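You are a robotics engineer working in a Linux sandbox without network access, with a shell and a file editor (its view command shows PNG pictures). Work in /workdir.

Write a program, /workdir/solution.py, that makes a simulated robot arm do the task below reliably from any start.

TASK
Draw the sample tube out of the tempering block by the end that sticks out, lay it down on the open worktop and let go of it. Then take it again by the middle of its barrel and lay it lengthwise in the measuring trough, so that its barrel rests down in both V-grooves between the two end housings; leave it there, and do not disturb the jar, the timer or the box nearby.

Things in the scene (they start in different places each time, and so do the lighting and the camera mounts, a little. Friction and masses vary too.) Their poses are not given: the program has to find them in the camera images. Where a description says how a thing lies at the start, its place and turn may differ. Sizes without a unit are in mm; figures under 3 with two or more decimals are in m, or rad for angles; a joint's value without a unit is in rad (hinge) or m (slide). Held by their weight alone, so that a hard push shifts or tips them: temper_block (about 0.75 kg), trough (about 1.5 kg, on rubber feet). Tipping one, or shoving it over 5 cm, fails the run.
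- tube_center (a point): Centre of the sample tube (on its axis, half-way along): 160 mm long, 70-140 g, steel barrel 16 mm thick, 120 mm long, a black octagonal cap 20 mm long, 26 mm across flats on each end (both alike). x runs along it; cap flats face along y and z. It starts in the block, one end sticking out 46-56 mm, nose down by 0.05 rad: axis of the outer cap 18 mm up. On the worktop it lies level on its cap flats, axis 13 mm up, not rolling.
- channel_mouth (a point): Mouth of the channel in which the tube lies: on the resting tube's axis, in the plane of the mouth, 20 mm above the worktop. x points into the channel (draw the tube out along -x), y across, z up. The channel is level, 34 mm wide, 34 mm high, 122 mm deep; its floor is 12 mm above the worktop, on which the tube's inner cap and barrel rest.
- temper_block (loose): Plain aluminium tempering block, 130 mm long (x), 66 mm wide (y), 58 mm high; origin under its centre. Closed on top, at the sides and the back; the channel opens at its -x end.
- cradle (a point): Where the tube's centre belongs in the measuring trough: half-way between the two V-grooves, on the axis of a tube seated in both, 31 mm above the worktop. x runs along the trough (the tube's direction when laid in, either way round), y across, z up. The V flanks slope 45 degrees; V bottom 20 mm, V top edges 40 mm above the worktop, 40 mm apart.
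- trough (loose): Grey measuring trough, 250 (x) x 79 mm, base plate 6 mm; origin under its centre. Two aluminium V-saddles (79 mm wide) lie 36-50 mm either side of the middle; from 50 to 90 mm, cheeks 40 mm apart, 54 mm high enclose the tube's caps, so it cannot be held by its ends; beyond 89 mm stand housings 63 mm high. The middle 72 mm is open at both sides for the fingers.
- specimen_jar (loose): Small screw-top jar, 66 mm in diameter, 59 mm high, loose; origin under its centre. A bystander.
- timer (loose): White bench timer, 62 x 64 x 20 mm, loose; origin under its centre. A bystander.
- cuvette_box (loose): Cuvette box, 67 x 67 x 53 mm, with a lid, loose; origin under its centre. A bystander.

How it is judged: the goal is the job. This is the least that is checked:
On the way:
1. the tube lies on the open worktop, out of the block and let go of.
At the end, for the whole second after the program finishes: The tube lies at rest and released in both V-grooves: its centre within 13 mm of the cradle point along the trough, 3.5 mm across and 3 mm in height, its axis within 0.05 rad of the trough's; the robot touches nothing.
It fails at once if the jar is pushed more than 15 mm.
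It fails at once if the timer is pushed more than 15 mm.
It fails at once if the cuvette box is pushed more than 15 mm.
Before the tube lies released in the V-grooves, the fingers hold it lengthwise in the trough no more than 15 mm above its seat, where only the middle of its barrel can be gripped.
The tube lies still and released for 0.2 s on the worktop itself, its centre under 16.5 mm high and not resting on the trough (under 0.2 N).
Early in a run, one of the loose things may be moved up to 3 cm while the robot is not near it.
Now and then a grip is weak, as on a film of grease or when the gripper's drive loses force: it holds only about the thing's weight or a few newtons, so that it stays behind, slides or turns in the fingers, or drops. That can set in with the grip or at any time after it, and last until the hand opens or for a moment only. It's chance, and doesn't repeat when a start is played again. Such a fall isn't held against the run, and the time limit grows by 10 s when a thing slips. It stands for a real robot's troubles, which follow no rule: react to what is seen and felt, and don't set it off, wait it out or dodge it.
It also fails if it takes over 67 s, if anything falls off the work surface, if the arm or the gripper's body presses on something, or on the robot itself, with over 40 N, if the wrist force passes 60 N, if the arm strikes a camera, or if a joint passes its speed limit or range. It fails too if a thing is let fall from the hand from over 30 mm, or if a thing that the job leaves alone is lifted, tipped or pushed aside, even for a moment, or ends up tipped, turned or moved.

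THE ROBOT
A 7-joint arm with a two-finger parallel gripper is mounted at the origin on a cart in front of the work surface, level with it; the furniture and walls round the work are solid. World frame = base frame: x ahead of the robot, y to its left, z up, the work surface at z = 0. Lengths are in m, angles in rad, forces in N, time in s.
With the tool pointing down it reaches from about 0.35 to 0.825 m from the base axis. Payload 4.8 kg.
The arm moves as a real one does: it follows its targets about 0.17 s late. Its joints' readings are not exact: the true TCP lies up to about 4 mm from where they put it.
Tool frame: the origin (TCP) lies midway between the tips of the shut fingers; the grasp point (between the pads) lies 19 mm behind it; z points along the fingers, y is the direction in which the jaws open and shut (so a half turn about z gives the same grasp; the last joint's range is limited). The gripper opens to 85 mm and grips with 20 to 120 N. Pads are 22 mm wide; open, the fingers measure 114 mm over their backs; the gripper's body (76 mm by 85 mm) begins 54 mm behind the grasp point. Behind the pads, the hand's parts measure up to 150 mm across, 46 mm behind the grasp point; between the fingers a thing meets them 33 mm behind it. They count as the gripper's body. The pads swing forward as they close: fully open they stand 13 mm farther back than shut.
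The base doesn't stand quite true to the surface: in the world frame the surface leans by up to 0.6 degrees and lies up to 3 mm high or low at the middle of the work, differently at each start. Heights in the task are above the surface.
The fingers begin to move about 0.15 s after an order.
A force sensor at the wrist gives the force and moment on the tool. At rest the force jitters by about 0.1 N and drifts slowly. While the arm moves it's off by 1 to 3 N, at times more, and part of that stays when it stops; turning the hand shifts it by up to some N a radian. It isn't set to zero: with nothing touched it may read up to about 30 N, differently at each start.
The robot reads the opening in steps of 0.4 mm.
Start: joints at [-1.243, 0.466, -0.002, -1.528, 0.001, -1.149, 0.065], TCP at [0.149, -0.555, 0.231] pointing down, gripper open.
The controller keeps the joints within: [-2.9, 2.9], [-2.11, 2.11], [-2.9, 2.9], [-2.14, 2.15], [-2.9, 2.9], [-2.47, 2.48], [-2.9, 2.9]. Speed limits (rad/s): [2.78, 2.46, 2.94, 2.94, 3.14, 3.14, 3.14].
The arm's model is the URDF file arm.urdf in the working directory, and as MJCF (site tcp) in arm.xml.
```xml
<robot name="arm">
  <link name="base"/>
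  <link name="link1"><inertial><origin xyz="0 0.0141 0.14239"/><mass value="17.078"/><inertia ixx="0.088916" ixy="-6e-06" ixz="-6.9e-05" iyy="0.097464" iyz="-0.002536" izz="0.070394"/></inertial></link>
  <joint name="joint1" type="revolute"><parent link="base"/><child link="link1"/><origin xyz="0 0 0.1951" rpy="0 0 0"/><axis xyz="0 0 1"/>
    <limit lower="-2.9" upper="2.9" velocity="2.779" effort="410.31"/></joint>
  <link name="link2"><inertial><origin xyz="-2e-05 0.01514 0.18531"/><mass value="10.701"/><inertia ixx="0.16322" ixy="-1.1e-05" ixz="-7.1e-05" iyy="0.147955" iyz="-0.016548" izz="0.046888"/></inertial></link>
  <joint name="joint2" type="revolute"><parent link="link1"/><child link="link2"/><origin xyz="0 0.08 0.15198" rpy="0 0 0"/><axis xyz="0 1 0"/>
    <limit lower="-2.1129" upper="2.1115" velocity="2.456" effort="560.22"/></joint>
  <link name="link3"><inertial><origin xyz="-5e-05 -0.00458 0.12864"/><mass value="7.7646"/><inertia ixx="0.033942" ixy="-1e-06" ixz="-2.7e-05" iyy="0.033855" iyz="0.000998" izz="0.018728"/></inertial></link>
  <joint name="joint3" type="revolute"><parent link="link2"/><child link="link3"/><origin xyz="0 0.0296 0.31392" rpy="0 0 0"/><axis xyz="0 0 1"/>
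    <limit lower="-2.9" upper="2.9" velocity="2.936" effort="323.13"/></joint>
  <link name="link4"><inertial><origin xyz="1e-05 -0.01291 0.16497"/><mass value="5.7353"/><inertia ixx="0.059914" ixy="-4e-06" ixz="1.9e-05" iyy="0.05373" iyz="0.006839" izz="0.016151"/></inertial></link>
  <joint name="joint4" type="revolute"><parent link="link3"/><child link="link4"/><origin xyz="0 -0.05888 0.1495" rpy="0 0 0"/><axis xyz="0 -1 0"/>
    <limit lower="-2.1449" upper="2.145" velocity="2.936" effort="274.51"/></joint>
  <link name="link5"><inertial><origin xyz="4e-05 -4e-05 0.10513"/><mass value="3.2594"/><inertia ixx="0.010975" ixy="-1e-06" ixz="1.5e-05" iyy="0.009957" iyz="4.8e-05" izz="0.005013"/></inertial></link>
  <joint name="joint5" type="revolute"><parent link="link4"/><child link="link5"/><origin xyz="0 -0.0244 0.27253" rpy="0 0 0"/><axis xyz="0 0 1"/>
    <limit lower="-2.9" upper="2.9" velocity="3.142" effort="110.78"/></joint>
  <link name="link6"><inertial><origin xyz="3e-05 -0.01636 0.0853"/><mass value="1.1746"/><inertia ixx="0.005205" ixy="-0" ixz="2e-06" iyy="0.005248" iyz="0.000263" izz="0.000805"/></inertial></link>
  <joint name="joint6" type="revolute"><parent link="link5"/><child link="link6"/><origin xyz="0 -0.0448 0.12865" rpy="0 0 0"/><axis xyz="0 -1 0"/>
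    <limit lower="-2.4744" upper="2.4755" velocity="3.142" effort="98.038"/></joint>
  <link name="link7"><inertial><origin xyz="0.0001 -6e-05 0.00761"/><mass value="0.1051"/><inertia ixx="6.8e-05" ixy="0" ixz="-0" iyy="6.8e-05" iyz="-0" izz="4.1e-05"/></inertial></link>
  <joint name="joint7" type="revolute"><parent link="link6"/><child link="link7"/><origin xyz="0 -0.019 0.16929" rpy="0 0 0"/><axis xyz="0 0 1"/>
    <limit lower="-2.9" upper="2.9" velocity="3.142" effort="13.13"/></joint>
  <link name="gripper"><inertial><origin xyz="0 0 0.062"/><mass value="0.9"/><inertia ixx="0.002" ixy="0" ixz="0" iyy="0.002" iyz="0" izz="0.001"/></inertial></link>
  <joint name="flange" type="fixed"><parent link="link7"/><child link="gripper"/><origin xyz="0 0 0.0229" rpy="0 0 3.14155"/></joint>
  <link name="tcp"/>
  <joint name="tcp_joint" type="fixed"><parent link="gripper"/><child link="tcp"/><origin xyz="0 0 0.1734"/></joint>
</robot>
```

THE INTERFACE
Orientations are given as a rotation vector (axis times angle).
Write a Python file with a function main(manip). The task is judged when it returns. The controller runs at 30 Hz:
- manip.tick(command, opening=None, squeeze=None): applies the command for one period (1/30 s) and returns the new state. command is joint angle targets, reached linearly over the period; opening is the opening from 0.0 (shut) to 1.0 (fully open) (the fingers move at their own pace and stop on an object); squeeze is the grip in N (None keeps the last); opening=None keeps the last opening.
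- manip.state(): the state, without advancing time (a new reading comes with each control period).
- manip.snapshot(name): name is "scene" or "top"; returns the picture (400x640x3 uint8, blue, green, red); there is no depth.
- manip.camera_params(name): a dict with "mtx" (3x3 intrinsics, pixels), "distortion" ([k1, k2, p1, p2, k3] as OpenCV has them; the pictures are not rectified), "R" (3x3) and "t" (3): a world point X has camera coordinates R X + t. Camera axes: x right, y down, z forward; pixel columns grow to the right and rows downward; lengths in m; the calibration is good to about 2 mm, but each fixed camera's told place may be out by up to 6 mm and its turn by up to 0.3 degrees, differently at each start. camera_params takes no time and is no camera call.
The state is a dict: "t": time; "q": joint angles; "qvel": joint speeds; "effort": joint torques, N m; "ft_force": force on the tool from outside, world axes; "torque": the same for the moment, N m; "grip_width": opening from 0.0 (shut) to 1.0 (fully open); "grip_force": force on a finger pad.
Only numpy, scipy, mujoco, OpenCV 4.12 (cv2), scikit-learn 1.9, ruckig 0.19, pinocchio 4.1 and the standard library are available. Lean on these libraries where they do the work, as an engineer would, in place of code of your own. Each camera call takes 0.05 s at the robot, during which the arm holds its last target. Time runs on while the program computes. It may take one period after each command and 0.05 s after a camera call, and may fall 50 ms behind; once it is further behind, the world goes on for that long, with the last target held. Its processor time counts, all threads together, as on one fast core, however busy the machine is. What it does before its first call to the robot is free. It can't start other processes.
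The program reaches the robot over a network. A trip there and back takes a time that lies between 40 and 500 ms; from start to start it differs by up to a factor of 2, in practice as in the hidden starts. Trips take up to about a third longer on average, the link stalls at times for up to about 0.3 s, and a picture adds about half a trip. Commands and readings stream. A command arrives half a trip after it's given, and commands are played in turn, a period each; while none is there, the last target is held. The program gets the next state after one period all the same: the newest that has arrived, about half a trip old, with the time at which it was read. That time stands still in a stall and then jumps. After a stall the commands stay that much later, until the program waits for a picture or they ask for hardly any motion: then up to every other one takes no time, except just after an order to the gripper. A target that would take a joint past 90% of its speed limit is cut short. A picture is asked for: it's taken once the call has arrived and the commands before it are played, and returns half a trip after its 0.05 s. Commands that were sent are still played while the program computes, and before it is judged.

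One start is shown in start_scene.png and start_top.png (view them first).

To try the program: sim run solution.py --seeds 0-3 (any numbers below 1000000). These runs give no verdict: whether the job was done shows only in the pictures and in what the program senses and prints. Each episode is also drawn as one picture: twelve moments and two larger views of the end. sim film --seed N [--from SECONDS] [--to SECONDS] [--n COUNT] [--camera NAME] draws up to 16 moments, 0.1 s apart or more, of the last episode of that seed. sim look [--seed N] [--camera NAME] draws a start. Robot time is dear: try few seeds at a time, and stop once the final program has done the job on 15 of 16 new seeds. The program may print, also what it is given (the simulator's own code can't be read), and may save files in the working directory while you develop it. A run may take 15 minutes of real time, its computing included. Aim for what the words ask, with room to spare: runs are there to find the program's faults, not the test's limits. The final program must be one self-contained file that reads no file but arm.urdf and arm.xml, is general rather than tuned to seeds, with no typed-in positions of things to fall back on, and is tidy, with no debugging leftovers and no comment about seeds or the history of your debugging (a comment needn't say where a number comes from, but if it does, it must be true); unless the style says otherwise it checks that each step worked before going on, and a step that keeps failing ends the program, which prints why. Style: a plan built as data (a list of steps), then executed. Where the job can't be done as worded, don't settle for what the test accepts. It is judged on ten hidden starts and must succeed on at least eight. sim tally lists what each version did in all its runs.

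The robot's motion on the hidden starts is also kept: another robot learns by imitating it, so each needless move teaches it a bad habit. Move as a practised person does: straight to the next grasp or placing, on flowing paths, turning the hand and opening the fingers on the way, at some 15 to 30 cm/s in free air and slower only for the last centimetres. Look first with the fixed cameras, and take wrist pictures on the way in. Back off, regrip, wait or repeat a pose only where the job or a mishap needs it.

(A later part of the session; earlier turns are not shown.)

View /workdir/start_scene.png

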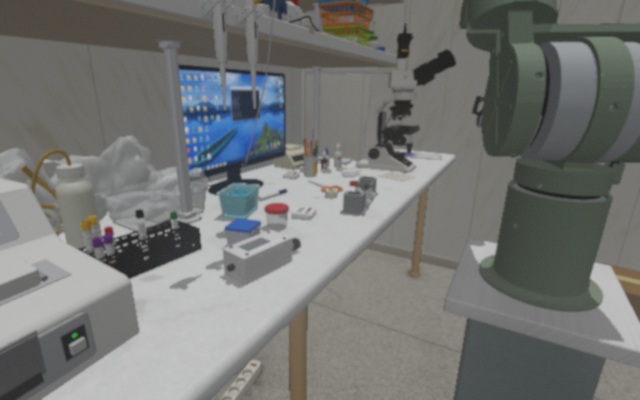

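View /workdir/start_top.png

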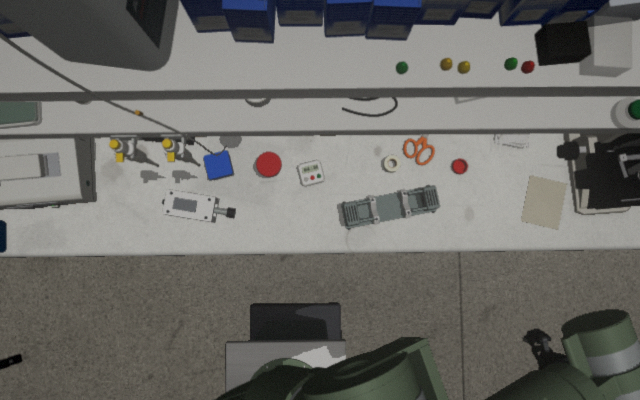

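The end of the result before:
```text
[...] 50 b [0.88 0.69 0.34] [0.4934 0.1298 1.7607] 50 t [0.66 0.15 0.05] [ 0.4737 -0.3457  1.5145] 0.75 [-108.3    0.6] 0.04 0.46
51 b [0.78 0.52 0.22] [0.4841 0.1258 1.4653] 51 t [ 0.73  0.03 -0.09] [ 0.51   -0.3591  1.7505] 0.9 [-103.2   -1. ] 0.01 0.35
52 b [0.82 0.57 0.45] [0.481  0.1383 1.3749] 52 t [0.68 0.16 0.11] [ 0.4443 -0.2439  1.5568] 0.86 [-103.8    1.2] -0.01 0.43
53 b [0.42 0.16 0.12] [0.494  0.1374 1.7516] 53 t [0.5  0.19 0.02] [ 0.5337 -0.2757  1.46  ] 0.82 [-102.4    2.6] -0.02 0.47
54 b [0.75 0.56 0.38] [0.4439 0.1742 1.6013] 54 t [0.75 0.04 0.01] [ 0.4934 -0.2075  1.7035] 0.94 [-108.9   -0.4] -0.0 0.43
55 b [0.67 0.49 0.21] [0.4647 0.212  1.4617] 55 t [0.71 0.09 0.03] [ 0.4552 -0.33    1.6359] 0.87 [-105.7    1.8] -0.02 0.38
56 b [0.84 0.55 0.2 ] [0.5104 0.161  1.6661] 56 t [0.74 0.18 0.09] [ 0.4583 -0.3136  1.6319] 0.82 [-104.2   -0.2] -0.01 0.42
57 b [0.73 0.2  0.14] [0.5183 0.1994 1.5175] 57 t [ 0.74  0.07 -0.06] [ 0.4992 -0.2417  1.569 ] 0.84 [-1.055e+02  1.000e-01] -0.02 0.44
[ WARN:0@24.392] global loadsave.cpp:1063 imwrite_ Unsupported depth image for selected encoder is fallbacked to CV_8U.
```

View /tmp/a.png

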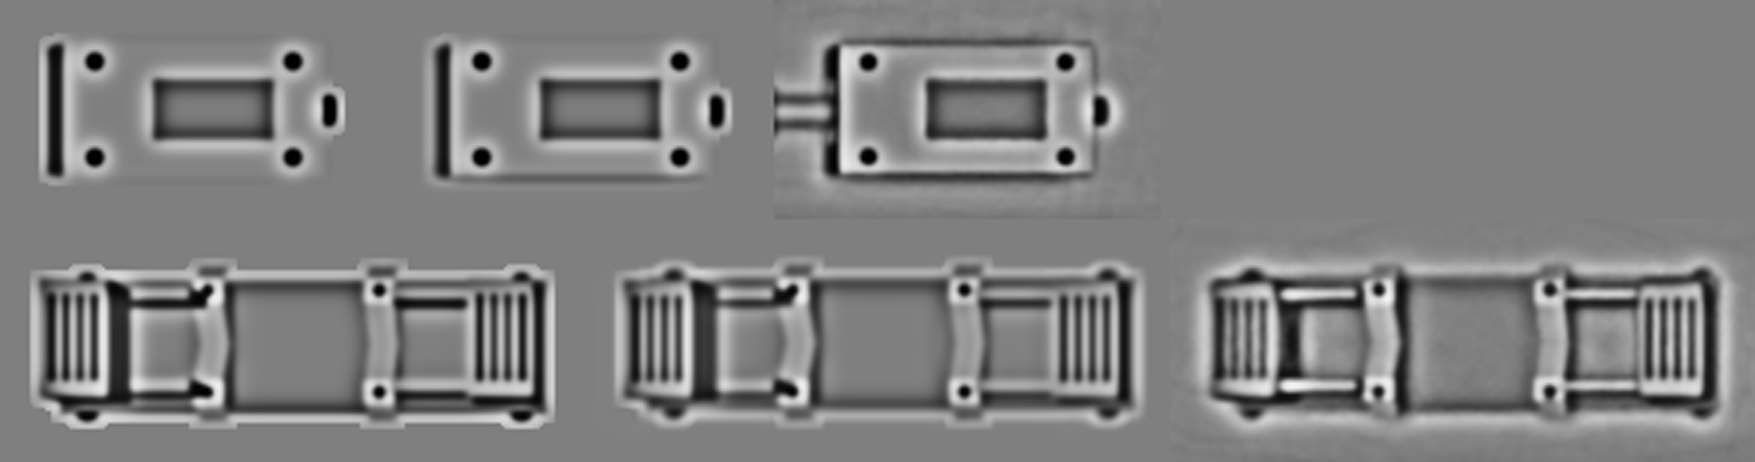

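```bash
cd /workdir; cat > dev/motion.py <<'E'
import mujoco, ruckig
from scipy.spatial.transform import Rotation
DT = 1 / 30
DOWN = np.diag([1.0, -1.0, -1.0])
def profile(length, speed, accel=0.8):
    inp = ruckig.InputParameter(1)
    inp.current_position, inp.target_position = [0.0], [max(length, 1e-6)]
    inp.max_velocity, inp.max_acceleration, inp.max_jerk = [speed], [accel], [6.0]
    traj = ruckig.Trajectory(1)
    ruckig.Ruckig(1).calculate(inp, traj)
    times = np.arange(1, int(traj.duration / DT) + 2) * DT
    return np.array([traj.at_time(min(t, traj.duration))[0][0] for t in times]) / max(length, 1e-6)

class Arm:
    def __init__(self, manip):
        self.manip = manip
        self.model = mujoco.MjModel.from_xml_path("arm.xml")
        self.data = mujoco.MjData(self.model)
        self.state = manip.state()
        self.q = np.array(self.state["q"])
        self.pose = self.pose_of(self.q)
    def forward(self, q):
        self.data.qpos[:] = q
        mujoco.mj_kinematics(self.model, self.data)
        return self.data.site_xpos[0].copy(), self.data.site_xmat[0].reshape(3, 3).copy()
    def pose_of(self, q):
        p, R = self.forward(q)
        return np.r_[p, Rotation.from_matrix(R @ DOWN).as_euler("ZYX")]
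    def solve(self, pose, q):
        goal = Rotation.from_euler("ZYX", pose[3:]).as_matrix() @ DOWN
        q, J, free = q.copy(), np.zeros((6, 7)), [0, 1, 3, 4, 5, 6]
        for _ in range(20):
            p, R = self.forward(q)
            error = np.r_[pose[:3] - p, Rotation.from_matrix(goal @ R.T).as_rotvec()]
            if np.abs(error).max() < 2e-5: break
            mujoco.mj_comPos(self.model, self.data)
            mujoco.mj_jacSite(self.model, self.data, J[:3], J[3:], 0)
            q[free] += np.linalg.solve(J[:, free], error)
        return q
    def tick(self, pose=None, **grip):
        if pose is not None:
            self.q, self.pose = self.solve(pose, self.q), pose
        self.state = self.manip.tick(self.q, **grip)
    def path(self, legs):
        start, at, parts, begin = self.pose, self.pose, [], 0
        for goal, speed, blend in legs:
            step = np.array(goal) - at
            length = max(np.linalg.norm(step[:3]), 0.2 * np.abs(step[3:]).max())
            share = profile(length, speed)
            parts.append((begin, share, step))
            begin += int(np.searchsorted(share, 1 - blend / max(length, 1e-6)))
            at = np.array(goal)
        n = max(b + len(s) for b, s, _ in parts)
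        return start + sum(np.outer(np.r_[np.zeros(b), s, np.ones(n - b - len(s))], step) for b, s, step in parts)
    def move(self, legs, **grip):
        for pose in self.path(legs): self.tick(pose, **grip); grip={}
    def wait(self, t, **grip):
        for _ in range(round(t/DT)): self.tick(**grip); grip={}
E
cat > dev/rec.py <<'E'

class Rec:
    def __init__(s,m): s.m=m; s.log=[]; s.pics=[]
    def tick(s,q,opening=None,squeeze=None):
        st=s.m.tick(q,opening=opening,squeeze=squeeze); s.log.append((np.array(q),opening,squeeze,st)); return st
    def state(s): return s.m.state()
    def camera_params(s,n): return s.m.camera_params(n)
    def snapshot(s,n):
        im=s.m.snapshot(n); s.pics.append((n,im,s.m.camera_params(n),s.m.state(),len(s.log))); return im
_main=main
def main(manip):
    import pickle,os
    r=Rec(manip)
    try: _main(r)
    finally:
        k=0
        while True:
            try: f=open(f'dev/run_{k}.pkl','xb'); break
            except FileExistsError: k+=1
        pickle.dump((r.log,r.pics),f); f.close(); print('saved',k)
E
cat > dev/explore.py <<'E'
def main(manip):
    arm=Arm(manip)
    def both():
        arm.wait(.35); manip.snapshot('scene'); return Picture(manip.snapshot('top'),manip.camera_params('top'))
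    pic=both(); r=[]
    for model,z,turns,c0 in((BLOCK,.058,np.arange(1.2,2,.07),.16),(TROUGH,.045,np.arange(1.2,2,.05),-.29)):
        c=search(pic,model,z,np.array([.48,c0]),(.08,.12),turns)
        r.append(max([align(pic,model,z,q) for q in c],key=lambda h:h[0])[1])
    b,t=r; c=search(pic,END,.02,b[:2]-.106*heading(b[2]),(.015,.015),[b[2]+np.pi],1); sc,e=align(pic,END,.02,c[0])
    print(b,t,e); yaw=b[2]-np.pi; d=heading(yaw); cap=e[:2]
    P=lambda xy,z,yaw=yaw,pitch=0: np.r_[xy,z,yaw,pitch,0]
    arm.move([(P(cap+.05*d,.12),.3,.05),(P(cap,.06,pitch=.05),.2,0)],opening=.6)
    both()
    arm.move([(P(cap,.010,pitch=.05),.08,0)]); both()
    arm.wait(.8,opening=0,squeeze=60); both()
    out=cap+d*(.135-(np.linalg.norm(cap-b[:2])-.065+.01-.04))
    arm.move([(P(cap,.02),.05,.004),(P(out,.02),.12,0)]); both()
    arm.move([(P(out,.005),.03,0)]); arm.wait(.3); arm.wait(.6,opening=.55); both()
    mid=out-.07*d
    arm.move([(P(out,.04),.15,.02),(P(mid,.04),.15,0)]); both()
    arm.move([(P(mid,.006),.05,0)]); both(); arm.wait(.8,opening=0,squeeze=60)
    ty=t[2]-np.pi
    arm.move([(P(mid,.085),.2,.04),(P(t[:2],.085,ty),.25,0)]); both()
    print(arm.state)
    arm.move([(P(t[:2],.05,ty),.03,0)]); both()
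    f0=arm.state['ft_force'].copy()
    for pose in arm.path([(P(t[:2],.018,ty),.012,0)]):
        arm.tick(pose)
        if np.linalg.norm(arm.state['ft_force']-f0)>6: print('contact',pose,arm.pose_of(arm.state['q']),arm.state['ft_force']-f0); break
    arm.wait(.4); arm.wait(.6,opening=.5)
    arm.move([(P(t[:2],.11,ty),.15,0)]); both()
E
cat dev/vision.py dev/motion.py dev/explore.py dev/rec.py > dev/x.py; sim run dev/x.py --seeds 3
```

```text
seed 3: stopped at 10.44 s: the force at the wrist passed 60 N (10.44 s, 0.08 s of it while the program computed)
  peaks (forces smoothed over 0.04 s; joint_speed as a share of its limit): {'wrist_N': 68.42, 'joint_speed': 0.26}
  printed:
    [0.4628138  0.153951   1.60537366] [ 0.50944069 -0.32742975  1.5809882 ] [0.46681352 0.04334769 4.75340301]
    saved 0
seed 3 drawn, picture: /workdir/pics/film_2_3.png
1 run
```

View /workdir/pics/film_2_3.png

```bash
cd /workdir; cat > dev/show.py <<'E'
import sys,pickle; sys.path.insert(0,'dev')
import numpy as np,cv2,mujoco
m=mujoco.MjModel.from_xml_path('arm.xml');D=mujoco.MjData(m)
def fk(q): D.qpos[:]=q; mujoco.mj_kinematics(m,D); return D.site_xpos[0].copy()
if __name__=='__main__':
    log,pics=pickle.load(open(f'dev/run_{sys.argv[1]}.pkl','rb'))
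    a,b,k=(float(x) for x in sys.argv[2:5])
    np.set_printoptions(precision=2,suppress=True,linewidth=200)
    for i,(q,o,sq,s) in enumerate(log):
        if a<=s['t']<=b and (i%int(k)==0 or o is not None): print(i,f"{s['t']:.2f}",(fk(q)*1000).round(1),(fk(s['q'])*1000).round(1),s['ft_force'],(s['torque']*1000).round(0),f"{s['grip_width']*85:.1f} {s['grip_force']:.0f}",o if o is not None else '')
E
python dev/show.py 0 0 11 3; python - <<'E'
import pickle,cv2,numpy as np
log,pics=pickle.load(open('dev/run_0.pkl','rb'))
T=[cv2.resize(p[1][130:290,170:410],None,fx=4,fy=4,interpolation=cv2.INTER_CUBIC) for p in pics if p[0]=='top'][1:]
S=[cv2.resize(p[1][130:290,190:430],None,fx=4,fy=4,interpolation=cv2.INTER_CUBIC) for p in pics if p[0]=='scene'][1:]
cv2.imwrite('/tmp/a.png',np.hstack([np.vstack(T),np.vstack(S)]))
E
```

View /tmp/a.png

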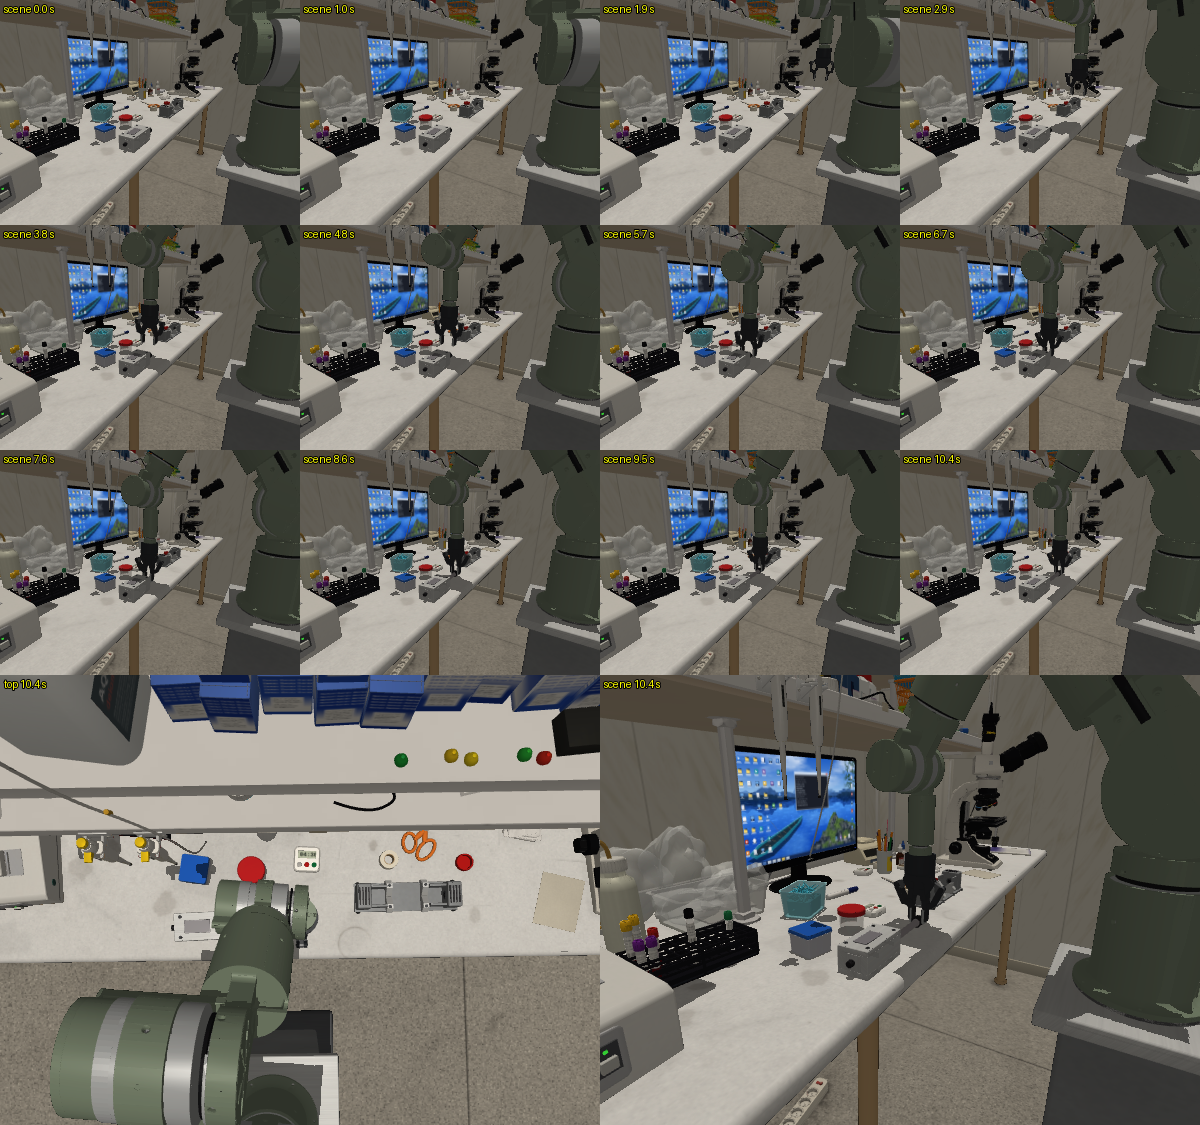

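```text
0 0.00 [ 148.8 -554.9  230.6] [ 148.8 -554.9  230.6] [ 4.34 -0.07  0.3 ] [ -5. -58.  33.] 85.0 0 
3 0.10 [ 148.8 -554.9  230.6] [ 148.8 -554.9  230.6] [ 4.29 -0.08  0.24] [ -7. -56.  39.] 85.0 0 
6 0.19 [ 148.8 -554.9  230.6] [ 148.8 -554.9  230.6] [ 4.49 -0.06  0.28] [ -6. -55.  37.] 85.0 0 
9 0.29 [ 148.8 -554.9  230.6] [ 148.8 -554.9  230.6] [ 4.34 -0.15  0.3 ] [ -4. -60.  35.] 85.0 0 
10 0.75 [ 148.8 -554.9  230.6] [ 148.8 -554.9  230.6] [ 4.31 -0.05  0.28] [  7. -56.  35.] 85.0 0 0.6
12 0.82 [ 149.3 -554.1  230.4] [ 148.8 -554.9  230.6] [ 4.33 -0.14  0.35] [ -4. -52.  35.] 85.0 0 
15 0.92 [ 152.6 -548.4  229.3] [ 148.8 -554.9  230.6] [ 4.23 -0.    0.25] [ -4. -57.  38.] 85.0 0 
18 1.02 [ 159.9 -535.9  226.8] [ 148.8 -554.9  230.6] [4.32 0.16 0.05] [ -3. -48.  37.] 77.2 0 
21 1.12 [ 171.1 -516.6  222.9] [ 150.6 -553.9  230.9] [ 4.61 -0.8  -0.05] [-68. -30.  32.] 63.5 0 
24 1.22 [ 185.4 -492.2  217.9] [ 156.3 -544.4  227.8] [ 3.38 -1.15 -0.39] [-50. -28.  33.] 51.2 0 
27 1.32 [ 200.3 -466.6  212.8] [ 165.7 -527.   223.7] [ 3.77 -0.61  0.64] [-29. -31.  36.] 50.9 0 
30 1.42 [ 215.1 -441.1  207.6] [ 178.8 -505.5  220.3] [ 5.15 -0.92  0.64] [-24. -43.  32.] 50.9 0 
33 1.52 [ 230.  -415.6  202.5] [ 193.6 -481.   216.8] [ 3.11 -1.16 -0.86] [ -2. -47.  36.] 50.9 0 
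36 1.62 [ 244.9 -390.   197.3] [ 208.8 -455.6  212.7] [ 3.89 -0.18  1.95] [  7. -49.  29.] 50.9 0 
39 1.73 [ 259.8 -364.5  192.2] [ 225.2 -428.   207.6] [ 6.67 -0.81  2.08] [ -7. -52.  42.] 50.9 0 
42 1.82 [ 274.7 -339.   187. ] [ 238.9 -404.6  202.7] [ 4.74 -0.45  0.04] [ -0. -56.  28.] 50.9 0 
45 1.92 [ 289.6 -313.4  181.9] [ 253.9 -378.9  197.4] [ 5.2  -1.5  -1.52] [ -4. -59.  26.] 50.9 0 
48 2.02 [ 304.5 -287.9  176.7] [ 270.1 -351.2  191.7] [2.78 0.49 1.43] [ -9. -51.  39.] 50.9 0 
51 2.12 [ 319.4 -262.4  171.6] [ 283.8 -327.7  186.9] [ 2.8  -0.39  1.32] [ -3. -50.  36.] 50.9 0 
54 2.23 [ 334.3 -236.9  166.4] [ 300.  -299.9  181.3] [ 4.95 -0.77  0.81] [ -5. -54.  35.] 50.9 0 
57 2.32 [ 349.2 -211.3  161.3] [ 313.6 -276.5  176.6] [ 5.93 -0.88 -0.35] [ -9. -60.  40.] 50.9 0 
60 2.42 [ 364.  -185.8  156.1] [ 328.6 -250.8  171.5] [ 3.49 -1.14  3.19] [ -2. -43.  32.] 50.9 0 
63 2.52 [ 378.9 -160.3  151. ] [ 343.9 -225.5  167.6] [ 2.81 -0.51  0.55] [ -5. -52.  38.] 50.9 0 
66 2.62 [ 393.8 -134.7  145.8] [ 359.5 -200.1  164.1] [ 4.53  0.05 -1.54] [ -5. -40.  33.] 50.9 0 
69 2.73 [ 408.7 -109.2  140.7] [ 375.8 -172.3  159. ] [ 5.93 -0.1   0.41] [-13. -77.  33.] 50.9 0 
72 2.82 [423.6 -83.7 135.5] [ 387.1 -148.   153. ] [4.77 0.11 0.15] [ -4. -77.  41.] 50.9 0 
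75 2.92 [438.4 -58.3 130.4] [ 398.1 -119.3  145. ] [ 3.59 -0.25 -0.91] [ -0. -30.  41.] 50.9 0 
78 3.02 [451.6 -35.4 125.6] [410.9 -96.1 139.9] [ 3.81 -0.94  0.02] [ -8. -51.  36.] 50.9 0 
81 3.12 [461.  -16.4 119. ] [426.3 -71.1 135. ] [ 1.91  0.65 -0.2 ] [  2. -68.  43.] 50.9 0 
84 3.22 [466.3   0.8 107.9] [440.2 -47.4 130. ] [ 4.48 -1.53  0.6 ] [ 18. -71.  37.] 50.9 0 
87 3.32 [467.7  15.6  93.1] [451.9 -27.2 124. ] [ 6.05 -1.28  0.88] [ 16. -76.  42.] 50.9 0 
90 3.42 [467.3  28.3  78.1] [460.7  -7.7 114.4] [3.5  0.5  1.25] [ -0. -90.  36.] 50.9 0 
93 3.52 [467.   37.9  66.5] [464.4   7.4 102.7] [4.1  0.66 1.07] [ -1. -78.  40.] 50.9 0 
96 3.62 [466.8  42.6  60.9] [466.5  21.3  87.8] [ 4.77 -0.22  0.21] [ -6. -70.  33.] 50.9 0 
99 3.72 [466.8  43.3  60. ] [467.4  32.2  73.9] [ 5.21 -0.49  0.4 ] [ -6. -68.  34.] 50.9 0 
102 3.83 [466.8  43.3  60. ] [466.9  39.5  63.4] [ 5.07  0.32 -0.6 ] [-17. -62.  37.] 50.9 0 
105 3.92 [466.8  43.3  60. ] [467.   41.8  60. ] [4.77 0.26 0.14] [-30. -66.  34.] 50.9 0 
108 4.02 [466.8  43.3  60. ] [467.8  42.6  59.9] [ 4.82 -0.41  0.32] [-41. -67.  30.] 50.9 0 
111 4.46 [466.8  43.3  60. ] [466.9  43.2  60.2] [ 4.08 -0.3   0.31] [-39. -53.  34.] 50.9 0 
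114 4.56 [466.8  43.3  57.6] [466.9  43.3  60.2] [ 4.27 -0.28  0.21] [-44. -56.  31.] 50.9 0 
117 4.66 [466.8  43.3  50.6] [466.9  43.3  60.2] [ 4.29 -0.32  0.28] [-45. -60.  35.] 50.9 0 
120 4.76 [466.8  43.3  42.6] [468.7  43.6  60.2] [ 4.49 -0.04  0.09] [-45. -61.  34.] 50.9 0 
123 4.86 [466.8  43.3  34.6] [470.4  43.8  57.8] [4.61 0.35 0.09] [-39. -63.  38.] 50.9 0 
126 4.97 [466.8  43.3  26.6] [469.6  43.8  49.5] [ 4.17 -0.29  0.22] [-40. -53.  29.] 50.9 0 
129 5.06 [466.8  43.3  18.6] [467.7  43.5  39.7] [ 4.93 -0.57  0.37] [-40. -57.  32.] 50.9 0 
132 5.16 [466.8  43.3  11.8] [465.9  43.3  29. ] [ 5.04 -0.87  0.09] [-43. -60.  31.] 50.9 0 
135 5.26 [466.8  43.3  10. ] [465.3  43.3  20.1] [ 5.3  -1.19  0.17] [-46. -62.  34.] 50.9 0 
138 5.36 [466.8  43.3  10. ] [465.3  43.3  13.4] [ 5.03 -0.13  0.43] [-48. -63.  21.] 50.9 0 
141 5.46 [466.8  43.3  10. ] [465.2  43.3   9.7] [ 4.38 -0.17 -0.11] [-42. -64.  28.] 50.9 0 
144 5.56 [466.8  43.3  10. ] [465.8  43.3   9.2] [ 4.72 -0.3   0.01] [-46. -60.  34.] 50.9 0 
147 6.00 [466.8  43.3  10. ] [466.3  43.4   9.2] [ 4.39 -0.3   0.16] [-41. -60.  32.] 50.9 0 0
150 6.10 [466.8  43.3  10. ] [466.3  43.4   9.2] [ 4.49 -0.34  0.17] [-46. -67.  34.] 50.9 0 
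153 6.20 [466.8  43.3  10. ] [466.4  43.4   9.4] [ 4.42 -0.51  0.25] [-52. -65.  33.] 50.9 0 
156 6.30 [466.8  43.3  10. ] [466.7  43.5   9.8] [ 4.37 -0.31  0.22] [-48. -63.  37.] 37.9 0 
159 6.40 [466.8  43.3  10. ] [466.9  43.5  10.1] [ 5.33 -0.36  0.43] [ -30. -227.  -72.] 23.8 63 
162 6.50 [466.8  43.3  10. ] [467.   43.5  10.2] [ 4.31 -0.29  1.35] [-15. -40.  42.] 23.8 60 
165 6.60 [466.8  43.3  10. ] [467.   43.5  10.2] [ 4.4  -0.31  1.42] [-18. -67.  41.] 23.8 60 
168 6.71 [466.8  43.3  10. ] [467.   43.5  10.2] [ 4.47 -0.36  1.27] [-17. -72.  31.] 23.8 60 
171 6.81 [466.8  43.3  10. ] [467.   43.5  10.2] [ 4.48 -0.24  1.45] [-21. -62.  38.] 23.8 60 
174 6.90 [466.8  43.3  10. ] [467.   43.5  10.2] [ 4.46 -0.44  1.26] [-27. -66.  22.] 23.8 60 
177 7.00 [466.8  43.3  10. ] [467.   43.5  10.2] [ 4.52 -0.42  1.34] [-23. -74.  21.] 23.8 60 
180 7.10 [466.8  43.3  10. ] [467.   43.5  10.2] [ 4.43 -0.26  1.37] [-26. -74.  30.] 23.8 60 
183 7.55 [466.8  43.3  11. ] [467.   43.5  10.2] [ 4.5  -0.33  1.23] [-21. -76.  33.] 23.8 60 
186 7.65 [466.8  43.3  15.4] [467.   43.5  10.2] [ 4.48 -0.43  1.36] [-19. -70.  28.] 23.8 60 
189 7.74 [466.8  42.3  19.4] [466.9  43.8  10.5] [ 3.88 -0.7   0.18] [-57.   5.  57.] 23.8 60 
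192 7.84 [467.1  35.8  20. ] [467.2  43.   12.5] [ 3.76 -1.48 -0.47] [-34. -39.  50.] 23.8 60 
195 7.94 [467.5  24.4  20. ] [468.5  43.1  16.4] [ 4.24  0.59 -0.81] [-91. -85.  35.] 23.8 60 
198 8.04 [467.9  12.4  20. ] [468.6  40.6  19.7] [ 4.1   0.9  -0.95] [-11. -47.  47.] 23.8 60 
201 8.14 [468.3   0.4  20. ] [468.9  33.1  20.9] [ 4.14  0.21 -0.61] [-42. -62.  31.] 23.8 60 
204 8.25 [468.7 -11.6  20. ] [469.1  19.2  20.9] [ 3.37  0.51 -1.2 ] [-99. -61.  41.] 23.8 60 
207 8.34 [469.1 -23.6  20. ] [469.2   6.5  21. ] [ 4.43 -1.17 -0.57] [-116.  -68.   31.] 23.8 60 
210 8.44 [469.5 -35.6  20. ] [468.8  -6.5  21. ] [ 4.92 -0.53 -0.68] [-109.  -67.   36.] 23.8 60 
213 8.55 [469.9 -47.6  20. ] [467.8 -19.7  21. ] [ 5.37 -0.28 -1.31] [-101.  -71.   32.] 23.8 60 
216 8.64 [470.4 -59.6  20. ] [466.2 -30.6  20.4] [ 4.22  0.47 -0.95] [-104.  -75.   34.] 23.8 60 
219 8.74 [470.7 -70.4  20. ] [465.1 -42.3  19.4] [ 4.    0.01 -1.8 ] [-102.  -30.   40.] 23.8 60 
222 8.84 [470.9 -75.4  20. ] [467.3 -54.2  19.3] [ 3.66  0.28 -1.41] [-106.  -70.   36.] 23.8 60 
225 8.95 [470.9 -75.9  20. ] [469.5 -66.2  19.4] [ 5.04 -0.86 -1.08] [-146.  -83.   36.] 23.8 60 
228 9.05 [470.9 -75.9  20. ] [470.2 -73.4  19.4] [ 4.83 -0.15 -1.59] [-157.  -69.   28.] 23.8 60 
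231 9.14 [470.9 -75.9  20. ] [470.3 -75.6  19.5] [ 4.63 -0.73 -1.25] [-133.  -61.   29.] 23.8 60 
234 9.24 [470.9 -75.9  20. ] [470.3 -75.7  19.5] [ 4.25 -0.27 -1.22] [-103.  -57.   35.] 23.8 60 
237 9.68 [470.9 -75.9  19.7] [470.7 -75.7  19.7] [ 4.3  -0.26 -1.22] [-102.  -61.   31.] 23.8 60 
240 9.78 [470.9 -75.9  17.1] [470.7 -75.7  19.7] [ 4.3  -0.27 -1.14] [-103.  -63.   35.] 23.8 60 
243 9.88 [470.9 -75.9  14.1] [470.7 -75.7  19.7] [ 4.32 -0.34 -1.08] [-98. -61.  40.] 23.8 60 
246 9.99 [470.9 -75.9  11.1] [470.4 -75.7  19.3] [ 4.42 -0.35 -1.64] [-103.  -74.   38.] 23.8 60 
249 10.08 [470.9 -75.9   8.1] [471.  -75.7  17.3] [ 4.84  0.15 -1.33] [-107.  -81.   33.] 23.8 60 
252 10.18 [470.9 -75.9   5.4] [471.5 -75.8  13.6] [ 4.32 -0.26 -1.4 ] [-102.  -66.   39.] 23.8 60 
255 10.28 [470.9 -75.9   5. ] [471.5 -75.8   9.6] [ 4.53 -1.19 -0.92] [-105.  -66.   30.] 23.8 60 
258 10.38 [470.9 -75.9   5. ] [471.5 -75.8   6.3] [4.05 0.4  4.68] [-68. -74.  40.] 23.8 61
```

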